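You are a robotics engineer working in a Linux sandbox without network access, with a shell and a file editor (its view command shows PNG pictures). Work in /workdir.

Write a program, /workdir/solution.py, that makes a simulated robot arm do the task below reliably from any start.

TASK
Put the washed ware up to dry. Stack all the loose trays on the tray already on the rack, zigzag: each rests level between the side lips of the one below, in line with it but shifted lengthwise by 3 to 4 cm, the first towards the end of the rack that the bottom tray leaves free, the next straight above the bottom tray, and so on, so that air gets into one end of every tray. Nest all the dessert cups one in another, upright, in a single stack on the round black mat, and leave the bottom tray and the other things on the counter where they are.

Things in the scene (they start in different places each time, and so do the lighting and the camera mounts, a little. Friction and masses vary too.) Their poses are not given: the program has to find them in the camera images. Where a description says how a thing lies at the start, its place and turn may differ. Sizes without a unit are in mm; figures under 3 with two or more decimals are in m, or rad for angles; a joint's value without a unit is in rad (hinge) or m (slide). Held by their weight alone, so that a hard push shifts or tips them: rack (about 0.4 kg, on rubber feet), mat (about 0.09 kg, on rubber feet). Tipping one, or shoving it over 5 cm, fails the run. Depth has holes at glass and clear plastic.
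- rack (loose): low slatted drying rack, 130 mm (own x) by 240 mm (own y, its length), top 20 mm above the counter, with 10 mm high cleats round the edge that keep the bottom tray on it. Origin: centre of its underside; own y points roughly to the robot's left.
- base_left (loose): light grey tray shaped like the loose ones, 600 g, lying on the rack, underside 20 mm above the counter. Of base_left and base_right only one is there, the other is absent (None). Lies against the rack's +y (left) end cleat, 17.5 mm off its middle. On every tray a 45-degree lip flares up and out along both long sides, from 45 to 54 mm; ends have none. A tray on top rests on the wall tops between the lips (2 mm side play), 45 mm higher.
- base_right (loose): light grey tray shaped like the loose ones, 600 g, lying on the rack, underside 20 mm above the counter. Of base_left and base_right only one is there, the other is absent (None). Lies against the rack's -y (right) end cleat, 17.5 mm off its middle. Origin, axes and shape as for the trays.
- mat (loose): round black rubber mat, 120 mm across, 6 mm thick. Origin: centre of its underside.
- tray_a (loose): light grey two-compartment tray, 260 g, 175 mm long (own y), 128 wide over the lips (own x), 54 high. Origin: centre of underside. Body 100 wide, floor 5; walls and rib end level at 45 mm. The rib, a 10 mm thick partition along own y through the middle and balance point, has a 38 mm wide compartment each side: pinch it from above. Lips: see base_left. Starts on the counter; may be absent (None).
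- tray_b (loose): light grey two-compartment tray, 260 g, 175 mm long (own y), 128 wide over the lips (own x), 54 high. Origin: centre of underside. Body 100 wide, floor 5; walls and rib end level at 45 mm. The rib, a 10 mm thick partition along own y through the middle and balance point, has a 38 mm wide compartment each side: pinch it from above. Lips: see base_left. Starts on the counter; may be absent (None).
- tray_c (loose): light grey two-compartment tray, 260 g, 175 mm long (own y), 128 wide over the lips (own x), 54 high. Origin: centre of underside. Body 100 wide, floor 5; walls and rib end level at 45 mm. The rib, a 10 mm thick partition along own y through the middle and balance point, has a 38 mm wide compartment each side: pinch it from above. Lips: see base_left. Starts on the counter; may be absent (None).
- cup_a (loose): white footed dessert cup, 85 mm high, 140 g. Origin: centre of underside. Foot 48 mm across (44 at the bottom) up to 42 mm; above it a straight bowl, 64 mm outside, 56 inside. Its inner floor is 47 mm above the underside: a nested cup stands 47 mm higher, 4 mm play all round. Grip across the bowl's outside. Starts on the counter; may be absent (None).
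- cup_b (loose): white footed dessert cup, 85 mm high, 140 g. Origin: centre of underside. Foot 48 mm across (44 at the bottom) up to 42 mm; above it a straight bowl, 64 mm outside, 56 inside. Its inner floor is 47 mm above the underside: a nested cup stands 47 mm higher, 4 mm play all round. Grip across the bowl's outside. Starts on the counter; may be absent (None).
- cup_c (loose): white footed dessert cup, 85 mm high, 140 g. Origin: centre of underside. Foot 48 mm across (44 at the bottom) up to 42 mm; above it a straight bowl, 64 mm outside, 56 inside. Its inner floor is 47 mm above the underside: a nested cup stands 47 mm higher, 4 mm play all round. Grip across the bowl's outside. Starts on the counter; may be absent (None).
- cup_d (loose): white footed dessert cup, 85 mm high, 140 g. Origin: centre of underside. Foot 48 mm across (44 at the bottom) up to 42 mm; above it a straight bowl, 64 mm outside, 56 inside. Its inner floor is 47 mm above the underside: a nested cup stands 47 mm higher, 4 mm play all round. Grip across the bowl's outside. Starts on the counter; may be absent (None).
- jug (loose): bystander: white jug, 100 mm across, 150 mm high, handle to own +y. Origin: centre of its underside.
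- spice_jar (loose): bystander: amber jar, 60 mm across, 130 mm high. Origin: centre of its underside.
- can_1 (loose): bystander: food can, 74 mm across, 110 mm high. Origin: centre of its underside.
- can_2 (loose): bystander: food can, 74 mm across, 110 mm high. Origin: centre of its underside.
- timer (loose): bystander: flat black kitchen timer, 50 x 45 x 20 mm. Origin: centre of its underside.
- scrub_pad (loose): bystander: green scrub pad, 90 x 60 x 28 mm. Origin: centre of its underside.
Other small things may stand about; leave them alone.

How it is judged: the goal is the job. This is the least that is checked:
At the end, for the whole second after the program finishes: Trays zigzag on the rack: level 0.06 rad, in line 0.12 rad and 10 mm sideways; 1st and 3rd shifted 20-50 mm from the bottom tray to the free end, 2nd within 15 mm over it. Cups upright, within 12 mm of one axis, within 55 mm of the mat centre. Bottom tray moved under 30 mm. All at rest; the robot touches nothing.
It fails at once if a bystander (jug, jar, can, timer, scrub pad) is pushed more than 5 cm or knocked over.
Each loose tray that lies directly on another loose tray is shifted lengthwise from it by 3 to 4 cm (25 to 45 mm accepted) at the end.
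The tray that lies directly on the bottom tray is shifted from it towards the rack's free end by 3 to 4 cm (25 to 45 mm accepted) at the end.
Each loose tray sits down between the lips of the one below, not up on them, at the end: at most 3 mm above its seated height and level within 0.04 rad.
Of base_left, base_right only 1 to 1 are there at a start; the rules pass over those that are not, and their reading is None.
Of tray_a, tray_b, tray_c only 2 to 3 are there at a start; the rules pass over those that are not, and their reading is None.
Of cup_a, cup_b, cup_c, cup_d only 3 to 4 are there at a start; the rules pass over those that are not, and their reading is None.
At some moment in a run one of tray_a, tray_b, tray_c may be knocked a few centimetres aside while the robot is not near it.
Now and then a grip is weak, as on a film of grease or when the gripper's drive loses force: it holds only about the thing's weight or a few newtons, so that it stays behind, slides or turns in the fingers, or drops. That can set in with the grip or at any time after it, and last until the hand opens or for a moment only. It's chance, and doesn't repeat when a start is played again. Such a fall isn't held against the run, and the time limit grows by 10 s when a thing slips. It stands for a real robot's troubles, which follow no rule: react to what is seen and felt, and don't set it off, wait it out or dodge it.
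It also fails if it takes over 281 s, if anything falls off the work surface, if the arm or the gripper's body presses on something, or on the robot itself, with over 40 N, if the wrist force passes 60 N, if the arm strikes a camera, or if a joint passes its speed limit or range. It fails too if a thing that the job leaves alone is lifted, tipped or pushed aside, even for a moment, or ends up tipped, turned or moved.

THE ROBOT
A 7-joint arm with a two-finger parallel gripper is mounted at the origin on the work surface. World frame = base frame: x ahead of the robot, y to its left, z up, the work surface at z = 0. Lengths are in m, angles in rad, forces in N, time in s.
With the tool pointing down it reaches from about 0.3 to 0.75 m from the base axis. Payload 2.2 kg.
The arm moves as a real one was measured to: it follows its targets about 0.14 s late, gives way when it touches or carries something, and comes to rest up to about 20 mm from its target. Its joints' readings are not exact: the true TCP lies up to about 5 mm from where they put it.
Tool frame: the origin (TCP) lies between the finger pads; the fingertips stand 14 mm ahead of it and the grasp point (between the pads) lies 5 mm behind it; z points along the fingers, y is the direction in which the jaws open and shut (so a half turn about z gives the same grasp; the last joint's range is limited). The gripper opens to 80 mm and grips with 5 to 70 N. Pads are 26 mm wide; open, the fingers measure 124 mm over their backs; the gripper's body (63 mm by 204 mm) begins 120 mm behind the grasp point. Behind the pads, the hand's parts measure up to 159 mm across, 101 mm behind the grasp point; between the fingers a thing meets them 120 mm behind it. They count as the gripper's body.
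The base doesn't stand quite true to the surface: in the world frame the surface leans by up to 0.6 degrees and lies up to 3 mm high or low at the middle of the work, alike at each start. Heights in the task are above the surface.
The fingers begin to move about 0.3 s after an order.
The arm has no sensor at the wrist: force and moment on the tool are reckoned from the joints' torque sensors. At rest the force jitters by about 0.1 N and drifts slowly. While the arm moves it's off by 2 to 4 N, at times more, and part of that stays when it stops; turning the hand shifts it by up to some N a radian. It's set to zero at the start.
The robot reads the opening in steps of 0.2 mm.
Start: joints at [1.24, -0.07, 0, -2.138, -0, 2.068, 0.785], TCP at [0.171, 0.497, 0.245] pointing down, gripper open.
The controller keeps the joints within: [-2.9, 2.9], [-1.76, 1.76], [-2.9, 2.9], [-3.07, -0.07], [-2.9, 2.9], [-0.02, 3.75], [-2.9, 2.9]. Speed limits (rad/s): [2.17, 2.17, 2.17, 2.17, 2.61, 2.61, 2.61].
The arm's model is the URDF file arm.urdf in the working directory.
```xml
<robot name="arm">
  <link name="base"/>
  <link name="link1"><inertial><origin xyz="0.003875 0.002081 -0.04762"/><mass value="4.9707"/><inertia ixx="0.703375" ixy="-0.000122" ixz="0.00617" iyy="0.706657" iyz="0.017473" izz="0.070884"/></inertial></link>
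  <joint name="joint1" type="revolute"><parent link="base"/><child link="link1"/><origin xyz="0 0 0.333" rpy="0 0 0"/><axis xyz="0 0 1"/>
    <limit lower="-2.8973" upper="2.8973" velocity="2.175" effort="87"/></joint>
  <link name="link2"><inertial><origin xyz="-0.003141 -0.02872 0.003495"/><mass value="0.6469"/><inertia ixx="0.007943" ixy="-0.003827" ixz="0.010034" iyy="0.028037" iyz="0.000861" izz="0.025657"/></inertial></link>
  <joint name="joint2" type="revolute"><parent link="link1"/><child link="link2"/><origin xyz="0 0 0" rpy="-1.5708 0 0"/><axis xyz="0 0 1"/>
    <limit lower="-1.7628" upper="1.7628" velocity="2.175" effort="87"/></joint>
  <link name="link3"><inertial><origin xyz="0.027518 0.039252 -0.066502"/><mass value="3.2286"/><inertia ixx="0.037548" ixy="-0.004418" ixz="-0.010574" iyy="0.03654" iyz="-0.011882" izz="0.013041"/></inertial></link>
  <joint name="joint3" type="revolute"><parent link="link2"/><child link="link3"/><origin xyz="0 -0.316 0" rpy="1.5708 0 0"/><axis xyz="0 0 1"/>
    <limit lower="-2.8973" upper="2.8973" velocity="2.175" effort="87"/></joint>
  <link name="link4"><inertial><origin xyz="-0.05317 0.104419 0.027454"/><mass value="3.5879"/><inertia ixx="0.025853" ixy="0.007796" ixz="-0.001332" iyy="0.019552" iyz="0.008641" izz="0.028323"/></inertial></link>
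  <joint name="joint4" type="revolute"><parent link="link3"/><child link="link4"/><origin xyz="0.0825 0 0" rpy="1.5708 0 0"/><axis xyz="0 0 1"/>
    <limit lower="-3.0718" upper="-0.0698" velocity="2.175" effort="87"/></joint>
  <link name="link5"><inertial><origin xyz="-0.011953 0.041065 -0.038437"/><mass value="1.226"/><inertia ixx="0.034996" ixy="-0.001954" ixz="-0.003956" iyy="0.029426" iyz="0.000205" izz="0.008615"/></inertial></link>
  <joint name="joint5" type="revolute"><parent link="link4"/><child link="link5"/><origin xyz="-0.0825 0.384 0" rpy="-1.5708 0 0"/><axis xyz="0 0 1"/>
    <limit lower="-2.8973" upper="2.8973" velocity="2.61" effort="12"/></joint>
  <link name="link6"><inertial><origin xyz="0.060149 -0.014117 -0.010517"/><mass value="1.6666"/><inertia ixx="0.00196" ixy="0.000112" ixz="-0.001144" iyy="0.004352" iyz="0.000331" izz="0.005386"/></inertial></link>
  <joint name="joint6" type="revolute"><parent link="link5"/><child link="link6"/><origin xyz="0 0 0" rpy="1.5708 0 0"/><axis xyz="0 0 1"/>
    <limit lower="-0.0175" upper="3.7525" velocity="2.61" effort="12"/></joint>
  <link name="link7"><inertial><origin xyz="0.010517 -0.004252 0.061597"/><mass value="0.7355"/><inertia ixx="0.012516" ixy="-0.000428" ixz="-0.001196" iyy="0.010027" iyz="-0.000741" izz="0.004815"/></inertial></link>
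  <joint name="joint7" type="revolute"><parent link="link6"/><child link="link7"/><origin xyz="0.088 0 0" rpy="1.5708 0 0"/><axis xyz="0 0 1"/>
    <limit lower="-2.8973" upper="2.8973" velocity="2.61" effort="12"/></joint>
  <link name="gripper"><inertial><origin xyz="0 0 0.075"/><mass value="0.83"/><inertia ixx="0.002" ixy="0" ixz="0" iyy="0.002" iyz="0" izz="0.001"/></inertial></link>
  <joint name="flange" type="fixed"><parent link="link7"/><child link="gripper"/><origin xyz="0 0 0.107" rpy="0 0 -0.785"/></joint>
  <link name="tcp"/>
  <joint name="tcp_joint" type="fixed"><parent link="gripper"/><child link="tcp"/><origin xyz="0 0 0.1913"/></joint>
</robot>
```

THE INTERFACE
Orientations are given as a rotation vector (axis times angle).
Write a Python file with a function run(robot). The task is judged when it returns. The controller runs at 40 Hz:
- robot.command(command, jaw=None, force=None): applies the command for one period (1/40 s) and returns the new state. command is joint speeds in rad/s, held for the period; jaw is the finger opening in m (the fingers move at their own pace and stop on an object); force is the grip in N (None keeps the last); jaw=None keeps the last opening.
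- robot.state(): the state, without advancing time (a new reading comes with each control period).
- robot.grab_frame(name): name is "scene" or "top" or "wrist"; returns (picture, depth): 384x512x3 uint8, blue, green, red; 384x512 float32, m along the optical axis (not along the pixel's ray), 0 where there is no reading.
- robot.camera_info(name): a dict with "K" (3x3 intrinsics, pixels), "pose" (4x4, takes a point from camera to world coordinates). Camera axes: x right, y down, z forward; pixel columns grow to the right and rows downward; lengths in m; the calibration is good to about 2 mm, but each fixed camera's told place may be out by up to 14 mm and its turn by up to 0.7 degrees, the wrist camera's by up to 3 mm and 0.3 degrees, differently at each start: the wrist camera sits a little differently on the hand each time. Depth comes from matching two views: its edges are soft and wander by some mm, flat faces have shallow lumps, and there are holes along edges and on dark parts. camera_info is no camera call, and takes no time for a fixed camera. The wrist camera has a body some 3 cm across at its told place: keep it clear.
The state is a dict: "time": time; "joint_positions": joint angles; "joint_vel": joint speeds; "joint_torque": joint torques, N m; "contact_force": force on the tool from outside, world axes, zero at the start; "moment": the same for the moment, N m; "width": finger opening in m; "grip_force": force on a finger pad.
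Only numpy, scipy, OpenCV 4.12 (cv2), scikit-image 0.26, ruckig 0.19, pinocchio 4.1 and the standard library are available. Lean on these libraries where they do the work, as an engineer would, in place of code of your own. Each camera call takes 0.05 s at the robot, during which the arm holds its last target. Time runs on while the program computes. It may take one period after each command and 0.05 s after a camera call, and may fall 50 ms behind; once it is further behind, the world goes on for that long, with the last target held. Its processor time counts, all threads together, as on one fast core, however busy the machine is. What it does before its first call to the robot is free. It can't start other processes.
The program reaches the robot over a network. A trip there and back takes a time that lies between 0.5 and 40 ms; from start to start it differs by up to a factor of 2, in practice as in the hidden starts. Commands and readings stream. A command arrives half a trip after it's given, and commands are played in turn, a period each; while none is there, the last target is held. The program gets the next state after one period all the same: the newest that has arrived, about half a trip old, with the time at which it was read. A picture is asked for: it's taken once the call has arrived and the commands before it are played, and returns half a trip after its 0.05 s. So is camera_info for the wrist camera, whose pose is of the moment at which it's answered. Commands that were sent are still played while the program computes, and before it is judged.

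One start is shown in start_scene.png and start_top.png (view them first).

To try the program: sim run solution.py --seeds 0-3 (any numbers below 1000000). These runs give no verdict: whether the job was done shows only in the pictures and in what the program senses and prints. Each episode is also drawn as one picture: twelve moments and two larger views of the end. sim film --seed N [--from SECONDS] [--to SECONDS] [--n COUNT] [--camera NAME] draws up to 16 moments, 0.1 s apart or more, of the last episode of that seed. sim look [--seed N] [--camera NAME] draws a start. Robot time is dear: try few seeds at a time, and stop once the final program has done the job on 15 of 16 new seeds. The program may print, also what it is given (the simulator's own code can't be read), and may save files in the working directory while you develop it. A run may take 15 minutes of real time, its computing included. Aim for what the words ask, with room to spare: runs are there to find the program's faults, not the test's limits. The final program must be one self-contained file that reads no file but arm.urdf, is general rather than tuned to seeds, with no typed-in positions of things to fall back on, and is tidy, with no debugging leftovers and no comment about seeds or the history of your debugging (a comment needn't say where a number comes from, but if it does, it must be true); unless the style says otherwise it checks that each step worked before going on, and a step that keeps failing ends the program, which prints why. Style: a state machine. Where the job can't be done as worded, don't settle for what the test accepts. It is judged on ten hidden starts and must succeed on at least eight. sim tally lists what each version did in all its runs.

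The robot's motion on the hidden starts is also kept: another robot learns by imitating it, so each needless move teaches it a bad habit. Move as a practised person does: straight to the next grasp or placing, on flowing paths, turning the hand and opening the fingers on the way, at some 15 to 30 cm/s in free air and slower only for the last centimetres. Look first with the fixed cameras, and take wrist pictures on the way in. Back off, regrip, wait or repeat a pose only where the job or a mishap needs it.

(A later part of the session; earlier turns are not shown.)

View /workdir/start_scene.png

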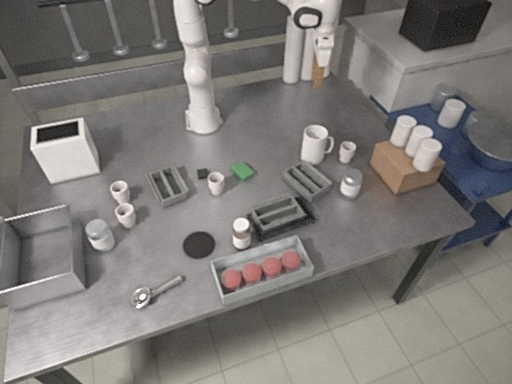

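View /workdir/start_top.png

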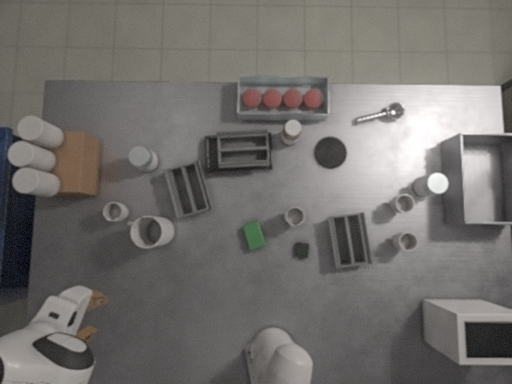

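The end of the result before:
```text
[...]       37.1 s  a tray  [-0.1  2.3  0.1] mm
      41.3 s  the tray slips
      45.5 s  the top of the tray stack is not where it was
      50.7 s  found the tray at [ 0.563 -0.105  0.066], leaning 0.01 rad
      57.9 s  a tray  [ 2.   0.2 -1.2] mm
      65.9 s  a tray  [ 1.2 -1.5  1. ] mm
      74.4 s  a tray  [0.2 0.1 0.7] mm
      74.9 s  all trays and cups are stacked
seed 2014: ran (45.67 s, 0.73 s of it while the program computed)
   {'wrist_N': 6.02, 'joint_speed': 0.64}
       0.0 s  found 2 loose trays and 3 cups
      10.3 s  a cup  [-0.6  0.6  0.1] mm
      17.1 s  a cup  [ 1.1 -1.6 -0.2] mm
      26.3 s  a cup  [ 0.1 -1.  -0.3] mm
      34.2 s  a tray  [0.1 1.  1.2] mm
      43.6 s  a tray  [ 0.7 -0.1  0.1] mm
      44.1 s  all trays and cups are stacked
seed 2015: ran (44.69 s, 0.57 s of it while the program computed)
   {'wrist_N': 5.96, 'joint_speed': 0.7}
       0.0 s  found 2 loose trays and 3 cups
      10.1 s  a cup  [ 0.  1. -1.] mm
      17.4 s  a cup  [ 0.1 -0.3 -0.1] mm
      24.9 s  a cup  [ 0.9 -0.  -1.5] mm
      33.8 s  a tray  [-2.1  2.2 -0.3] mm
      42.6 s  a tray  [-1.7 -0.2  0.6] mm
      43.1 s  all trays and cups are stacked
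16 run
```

```bash
cd /workdir; for s in 2005 2010; do sim film --seed $s --from 30 --to 45 --n 8 --camera top; done; python3 - <<'E'
import cv2,glob,numpy as np
for k in (0,1):
    ims=[]
    for s in range(2000+8*k,2008+8*k):
        im=cv2.imread(sorted(glob.glob('pics/film_*_%d.png'%s))[-1])
        a=cv2.resize(im[20:200,20:280],(450,312),interpolation=cv2.INTER_CUBIC); b=cv2.resize(im[470:650,920:1180],(450,312),interpolation=cv2.INTER_CUBIC)
        cv2.putText(a,str(s),(5,25),0,.8,(0,0,255),2); ims.append(np.hstack([a,b,cv2.resize(im[675:,:600],(416,312)),cv2.resize(im[740:1010,660:1200],(624,312))]))
    cv2.imwrite('m%d.png'%k,np.vstack(ims))
P=[cv2.imread(sorted(glob.glob('pics/part_*_%d.png'%s))[-1]) for s in (2005,2010)]; cv2.imwrite('t.png',cv2.resize(np.vstack(P),None,fx=1.5,fy=1.5))
E
```

View /workdir/m0.png

View /workdir/m1.png

View /workdir/t.png

```text
picture: /workdir/pics/part_4_2005.png
picture: /workdir/pics/part_5_2010.png
```

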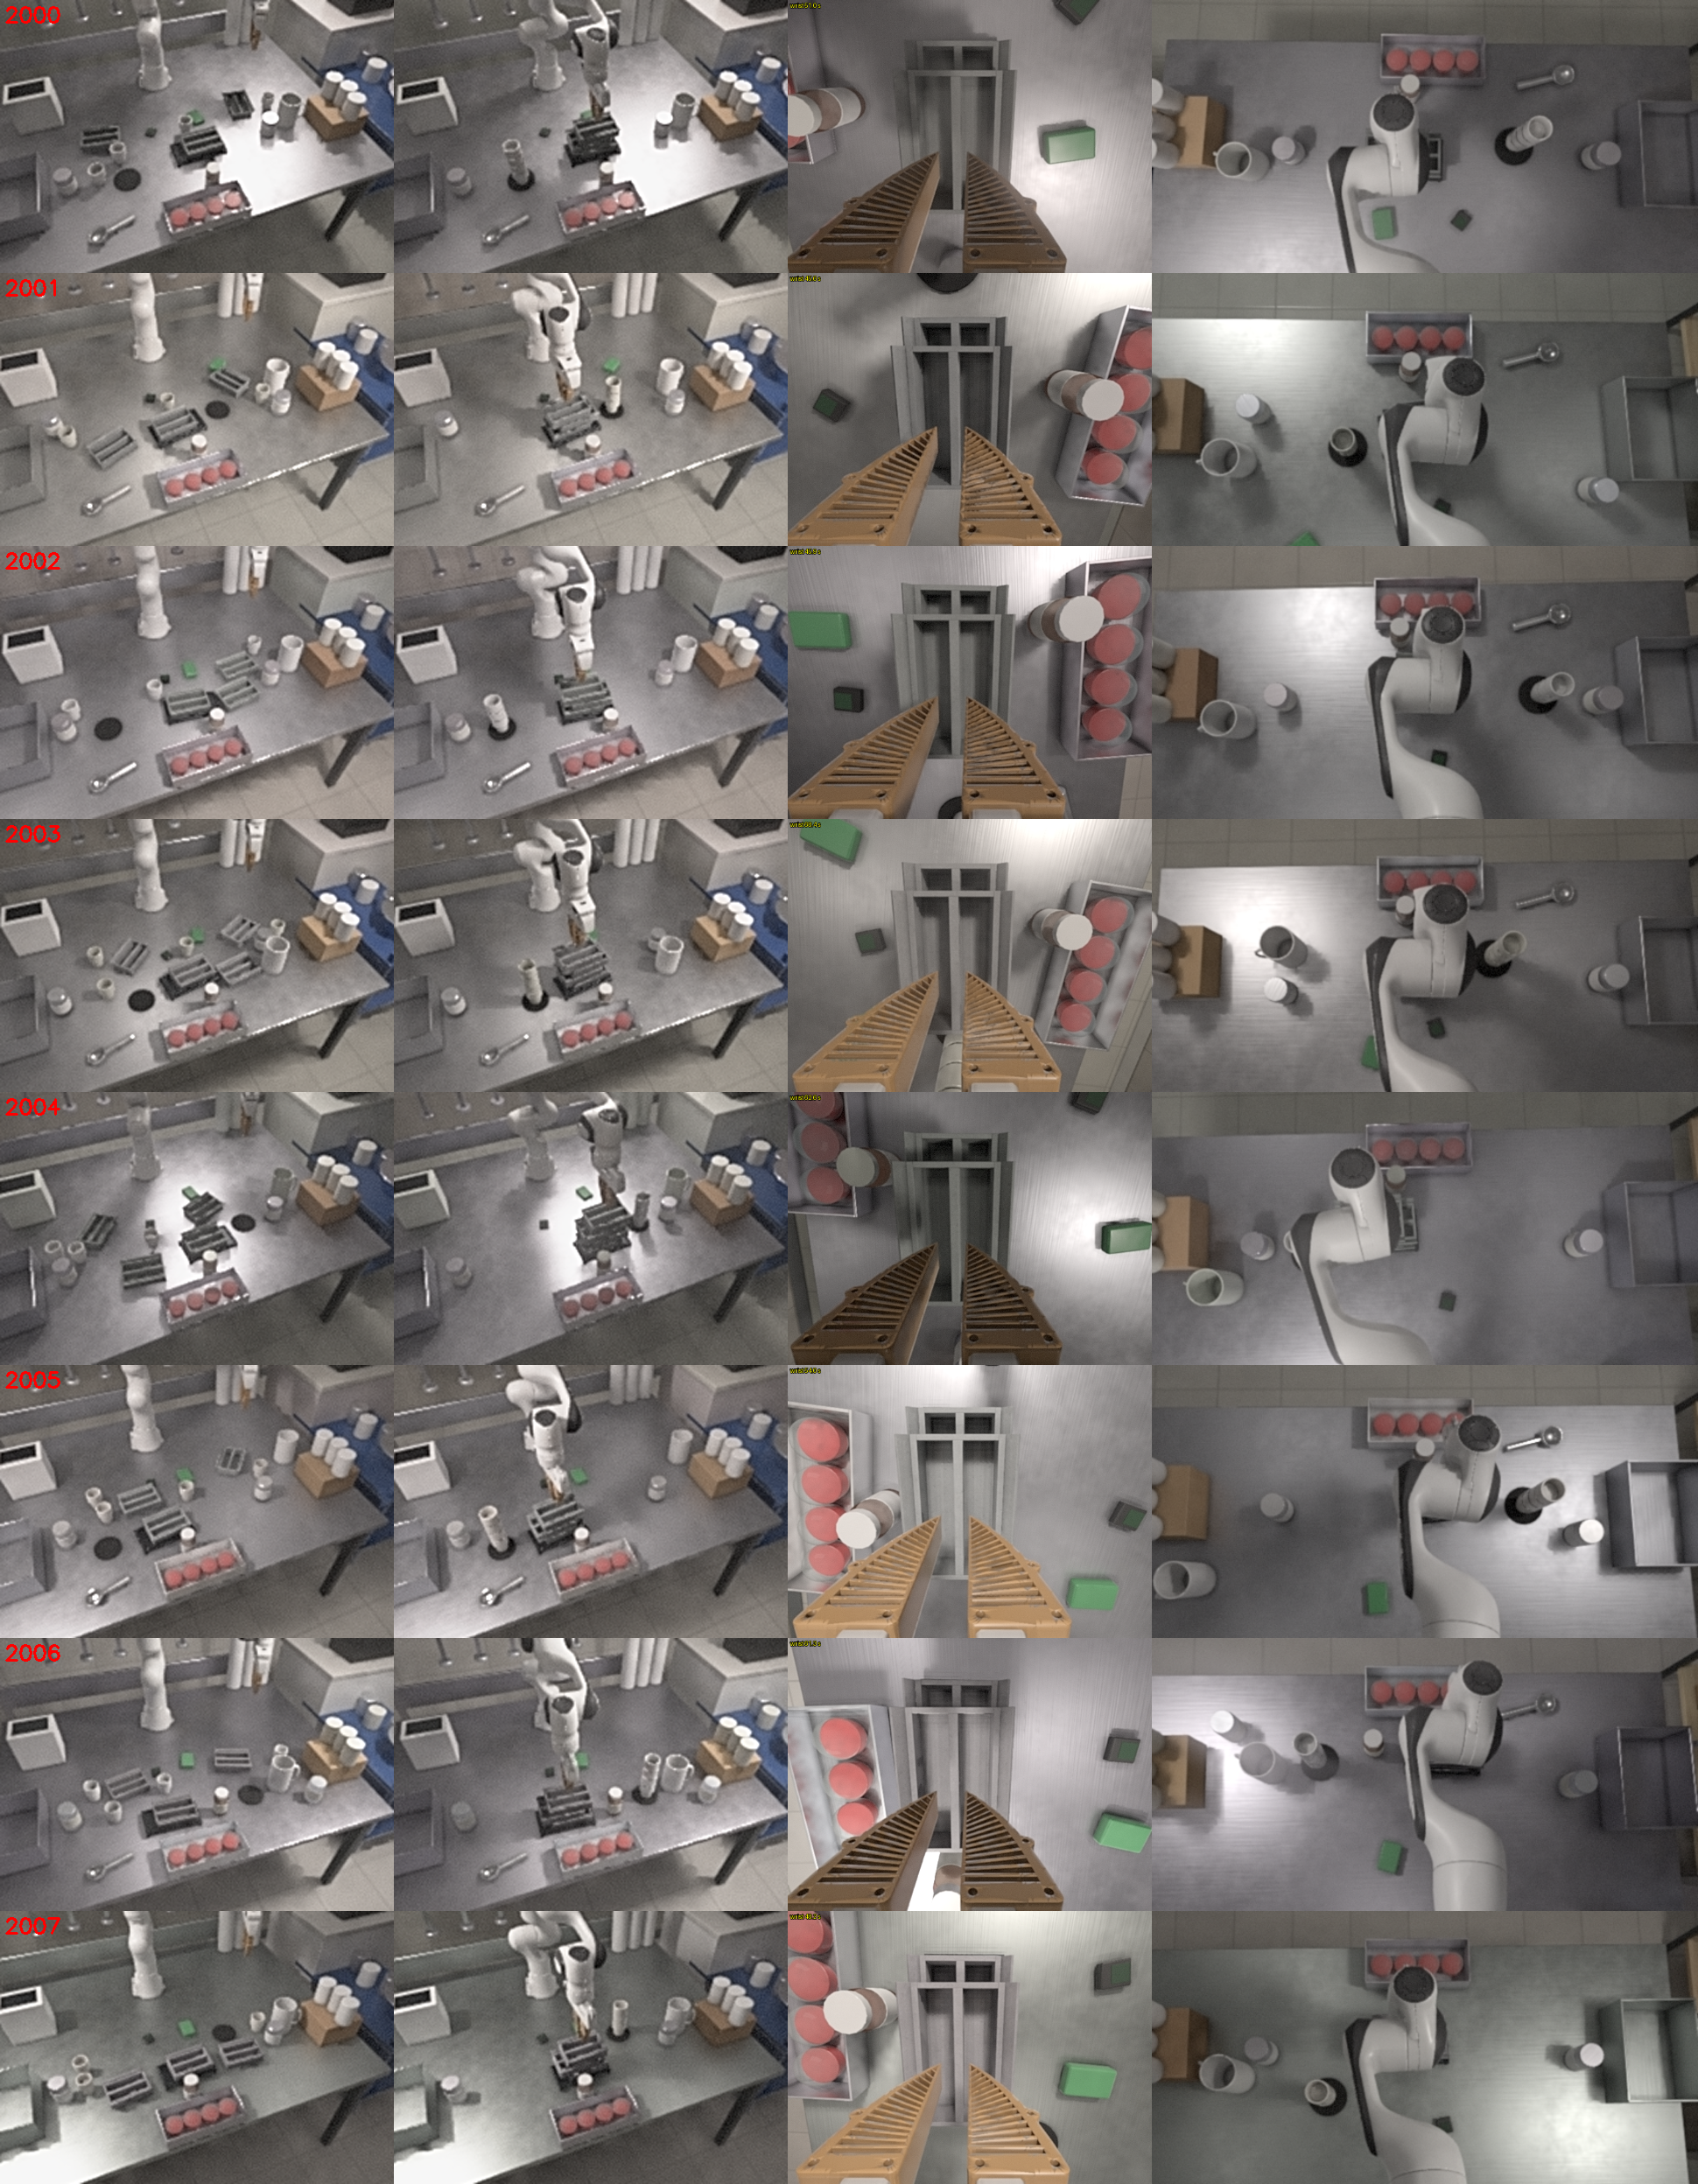

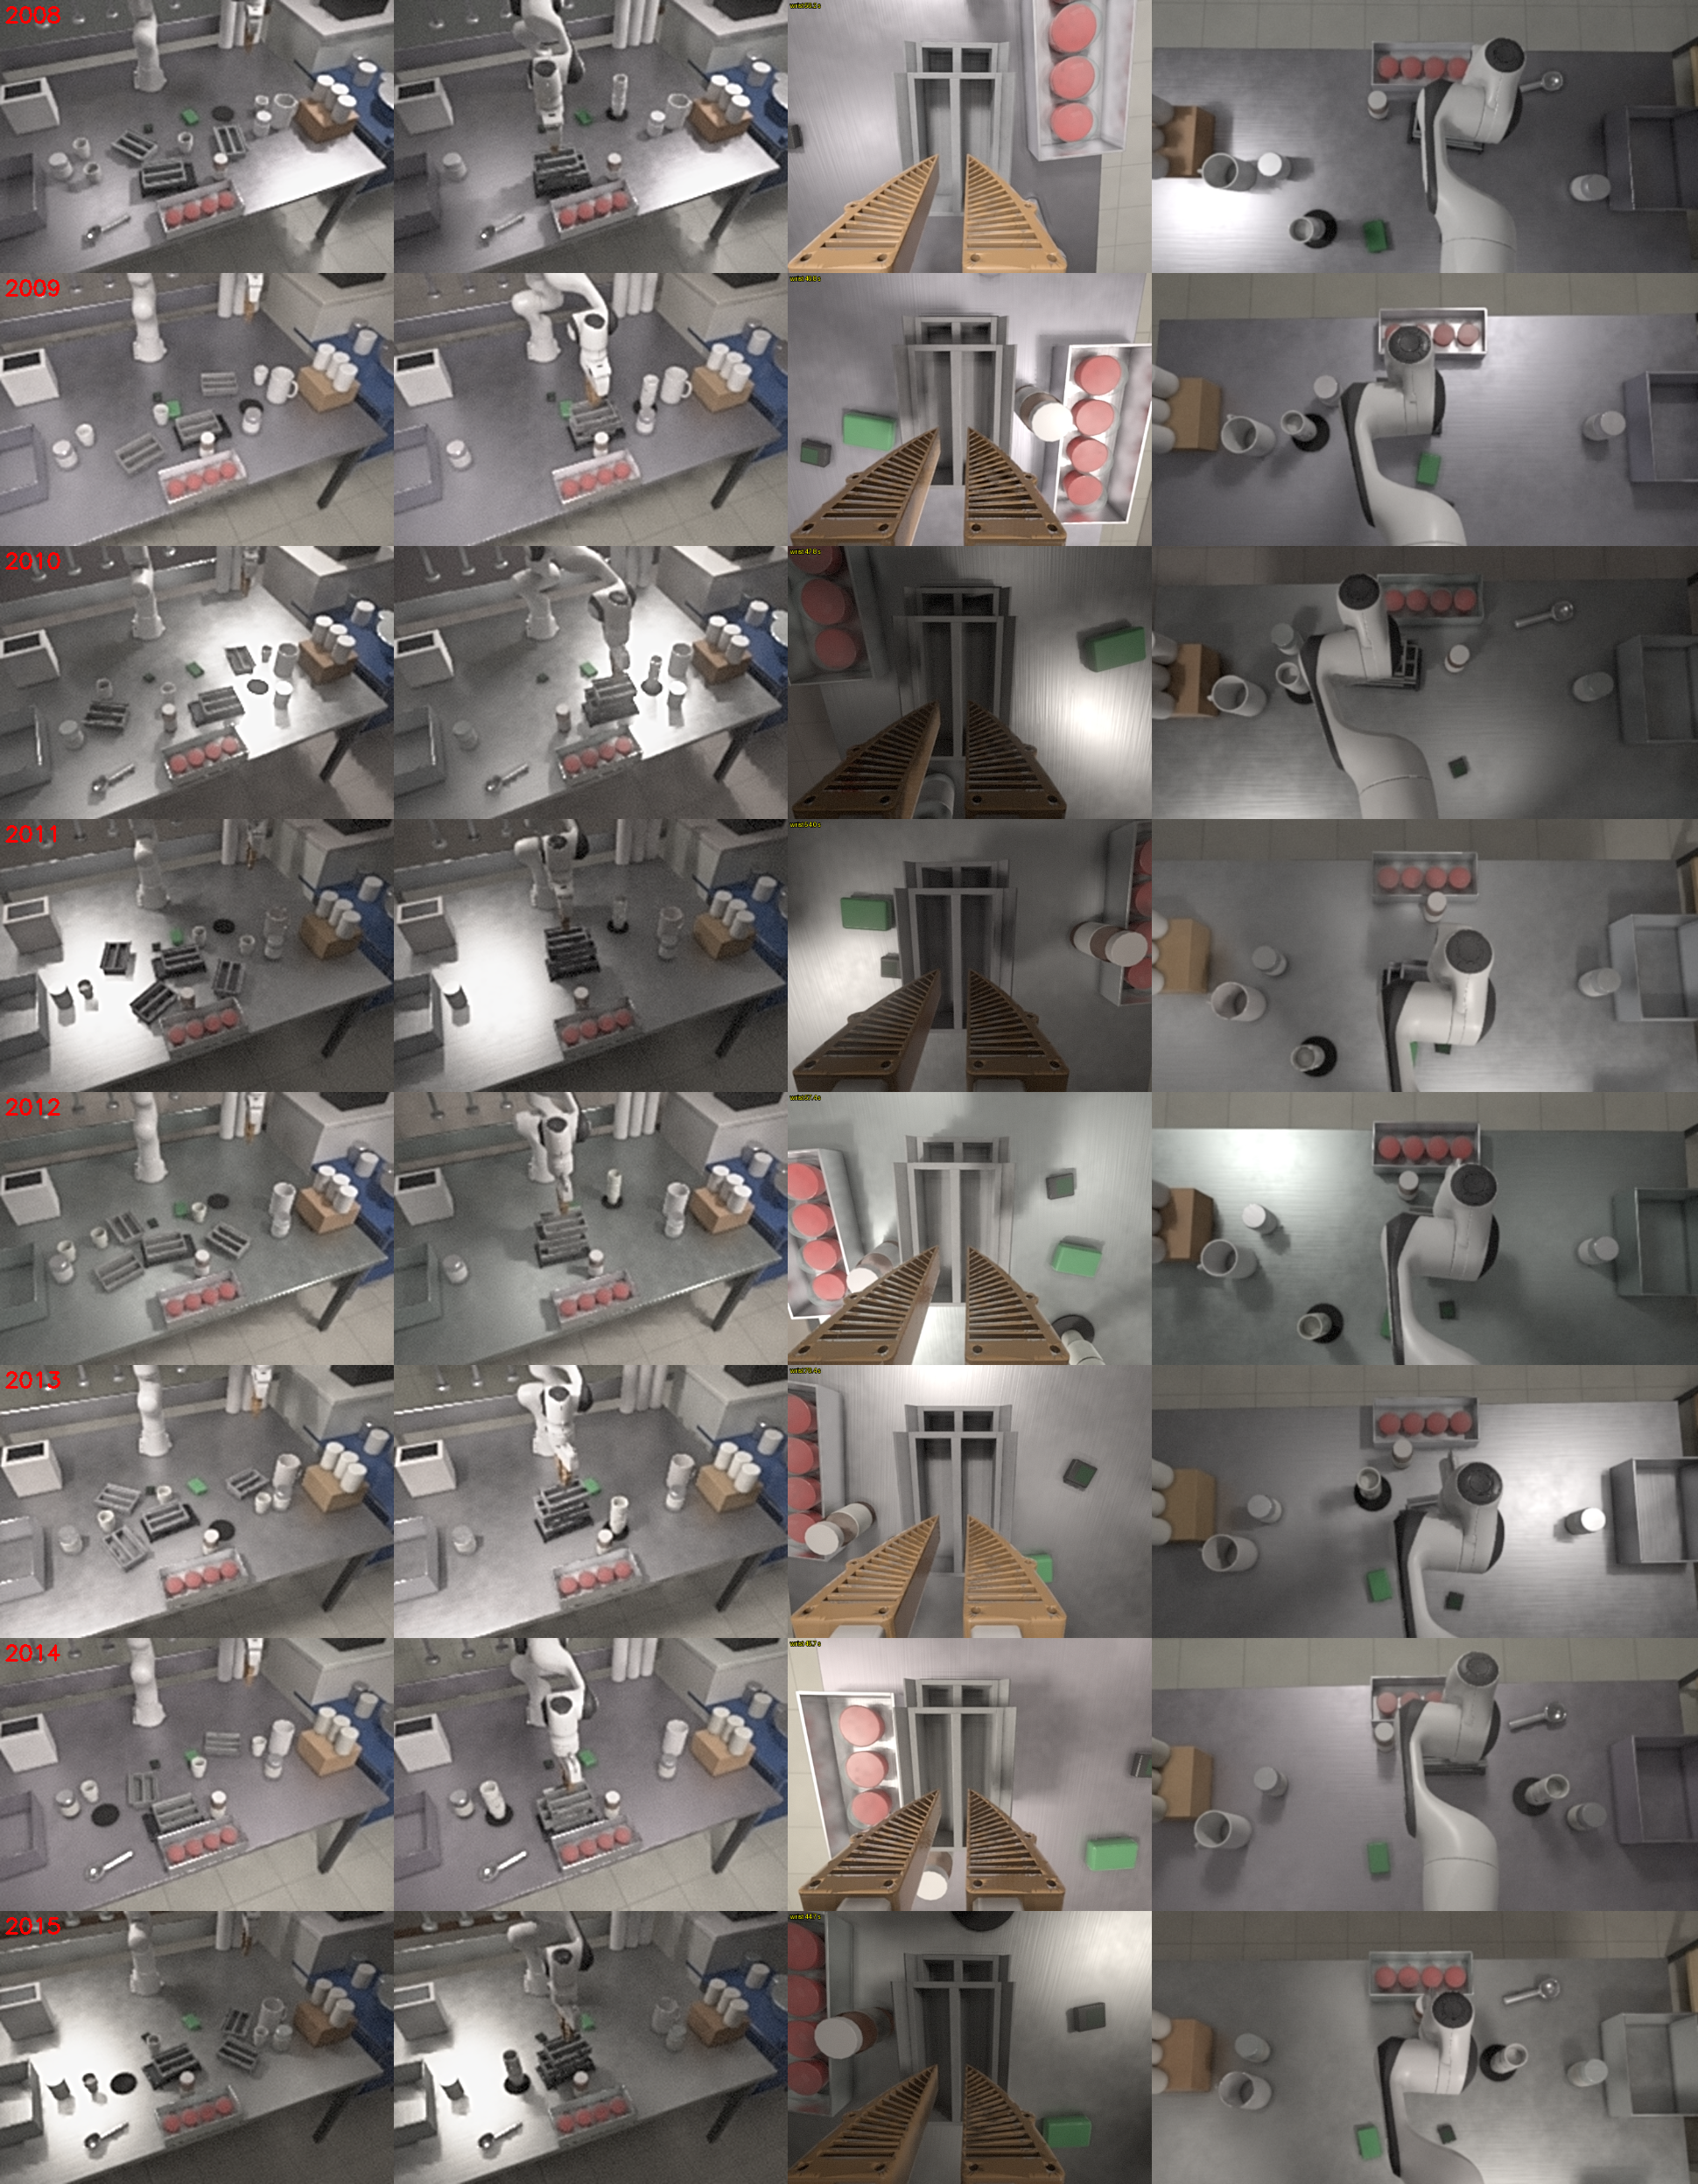

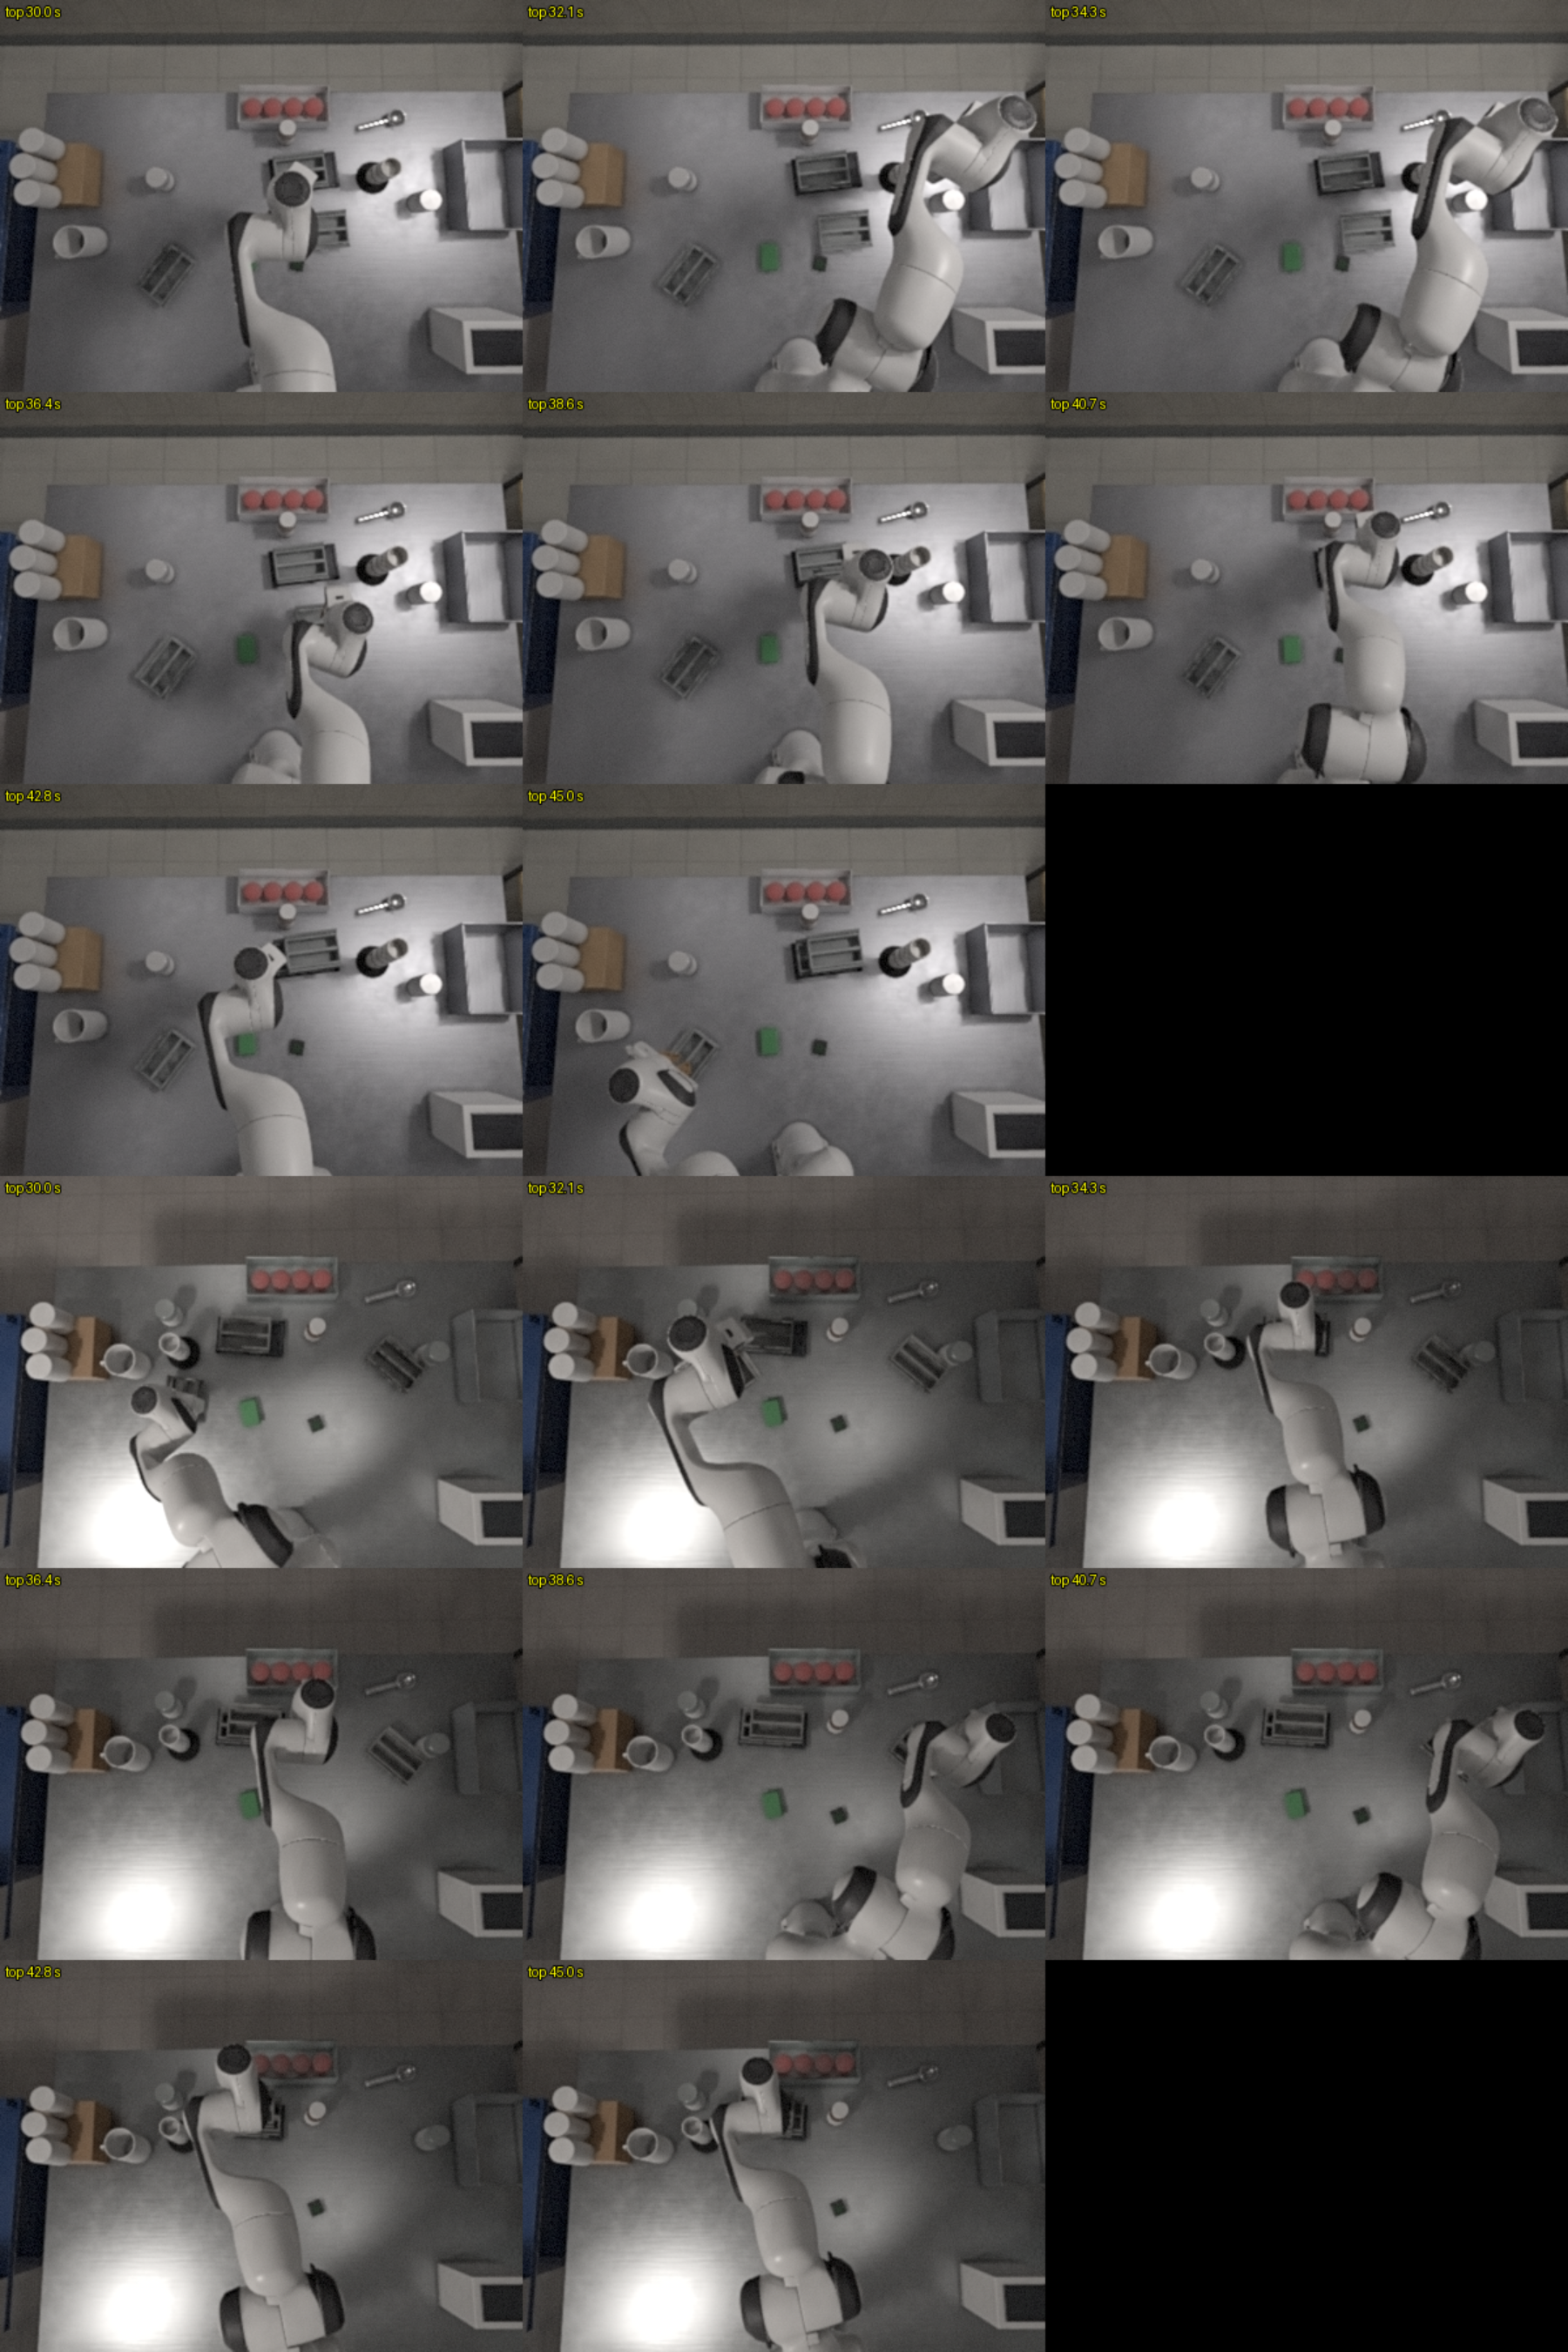

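```bash
cd /workdir && md5sum solution.py && sim tally | tail -40; sim film --seed 2005 --from 0 --to 30 --n 12 --camera top; sim film --seed 2010 --from 0 --to 30 --n 12 --camera top
```

```text
f5d0237d28815a54e20664ba4fb2e279  solution.py
versions 1-2: 40 runs
version 3, exp1.py: 1 runs, on seeds 0; peak wrist force 1 N, highest fall 0 mm, largest shift of a thing to be left alone 0 mm
version 4, dev.py: 1 runs, on seeds 0; peak wrist force 8 N, highest fall 0 mm, largest shift of a thing to be left alone 0 mm
version 5, dev.py: 4 runs, on seeds 1-4; peak wrist force 10 N, highest fall 0 mm, largest shift of a thing to be left alone 0 mm
version 6, dev.py: 4 runs, on seeds 4-7; peak wrist force 8 N, highest fall 0 mm, largest shift of a thing to be left alone 1 mm
version 7, devh.py: 4 runs, on seeds 8-11; peak wrist force 8 N, highest fall 116 mm, largest shift of a thing to be left alone 2 mm
version 8, devh.py: 8 runs, on seeds 12-19; peak wrist force 25 N, highest fall 144 mm, largest shift of a thing to be left alone 44 mm
version 9, devh.py: 8 runs, on seeds 20-27; peak wrist force 14 N, highest fall 158 mm, largest shift of a thing to be left alone 1 mm
version 10, devh.py: 4 runs, on seeds 28-31; peak wrist force 10 N, highest fall 111 mm, largest shift of a thing to be left alone 7 mm
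version 11, solution.py: 8 runs, on seeds 1000-1007; peak wrist force 10 N, highest fall 0 mm, largest shift of a thing to be left alone 1 mm
version 12, dev.py: 1 runs, on seeds 1003; peak wrist force 6 N, highest fall 0 mm, largest shift of a thing to be left alone 1 mm
version 13, dev.py: 4 runs, on seeds 1002-1005; peak wrist force 8 N, highest fall 0 mm, largest shift of a thing to be left alone 1 mm
version 14, solution.py as it stands: 16 runs, on seeds 2000-2015; peak wrist force 9 N, highest fall 107 mm, largest shift of a thing to be left alone 1 mm
picture: /workdir/pics/part_6_2005.png
picture: /workdir/pics/part_7_2010.png
```

View /workdir/pics/part_6_2005.png

View /workdir/pics/part_7_2010.png

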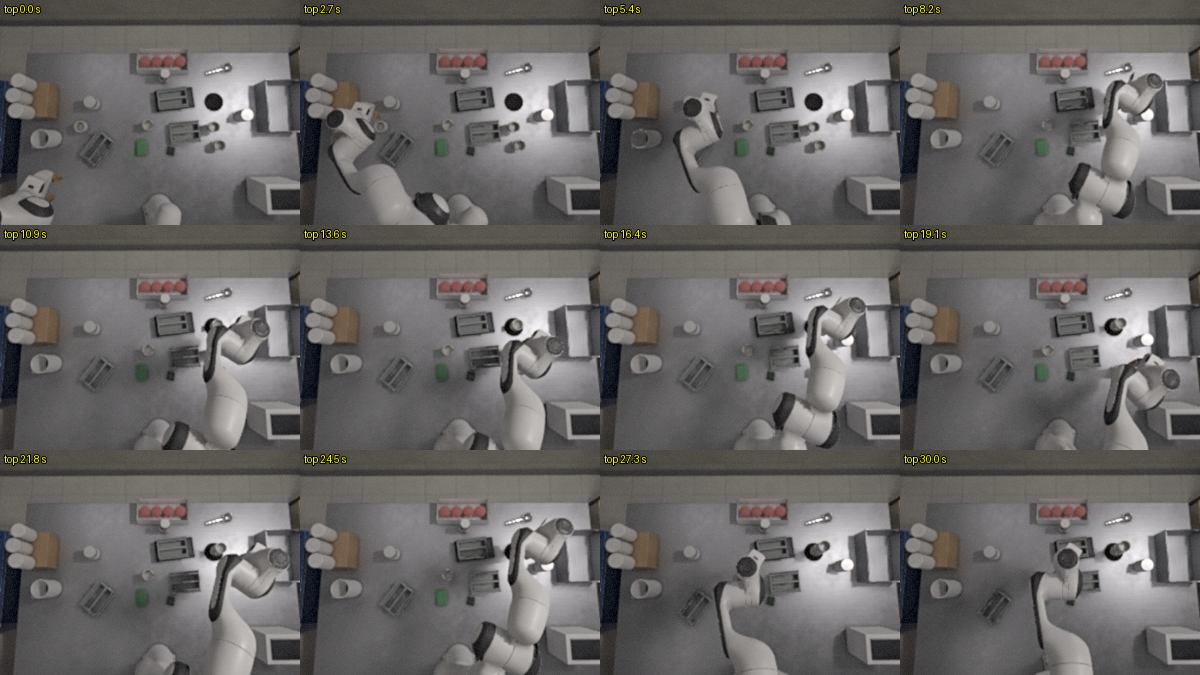

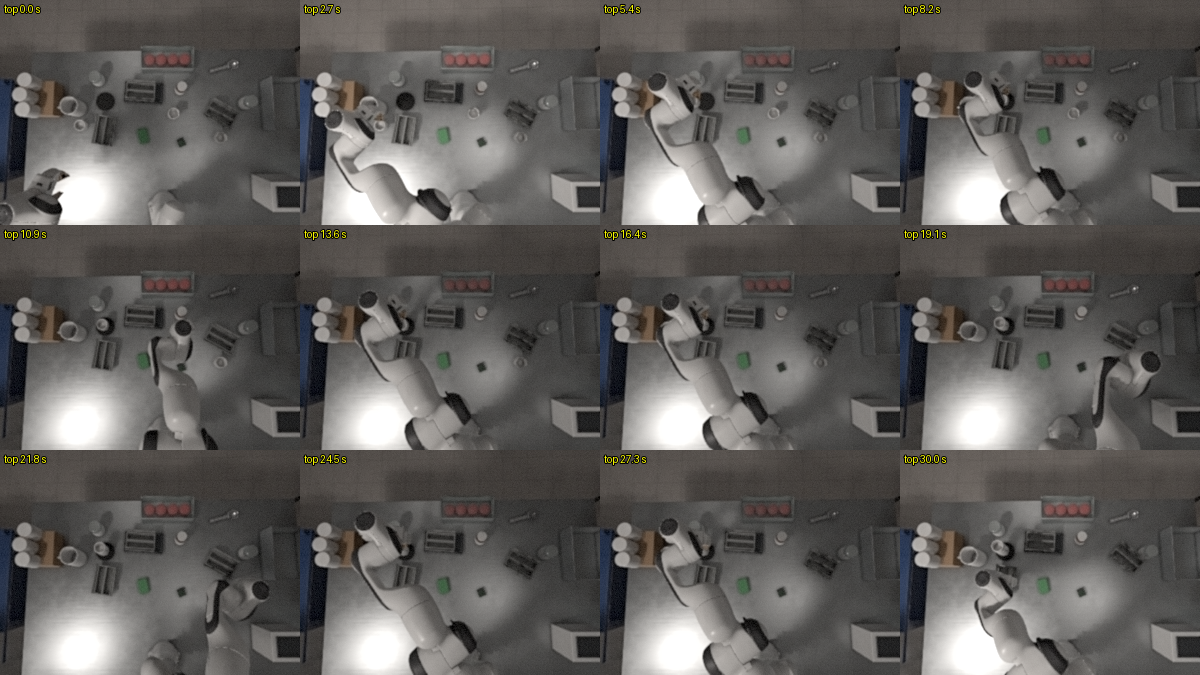

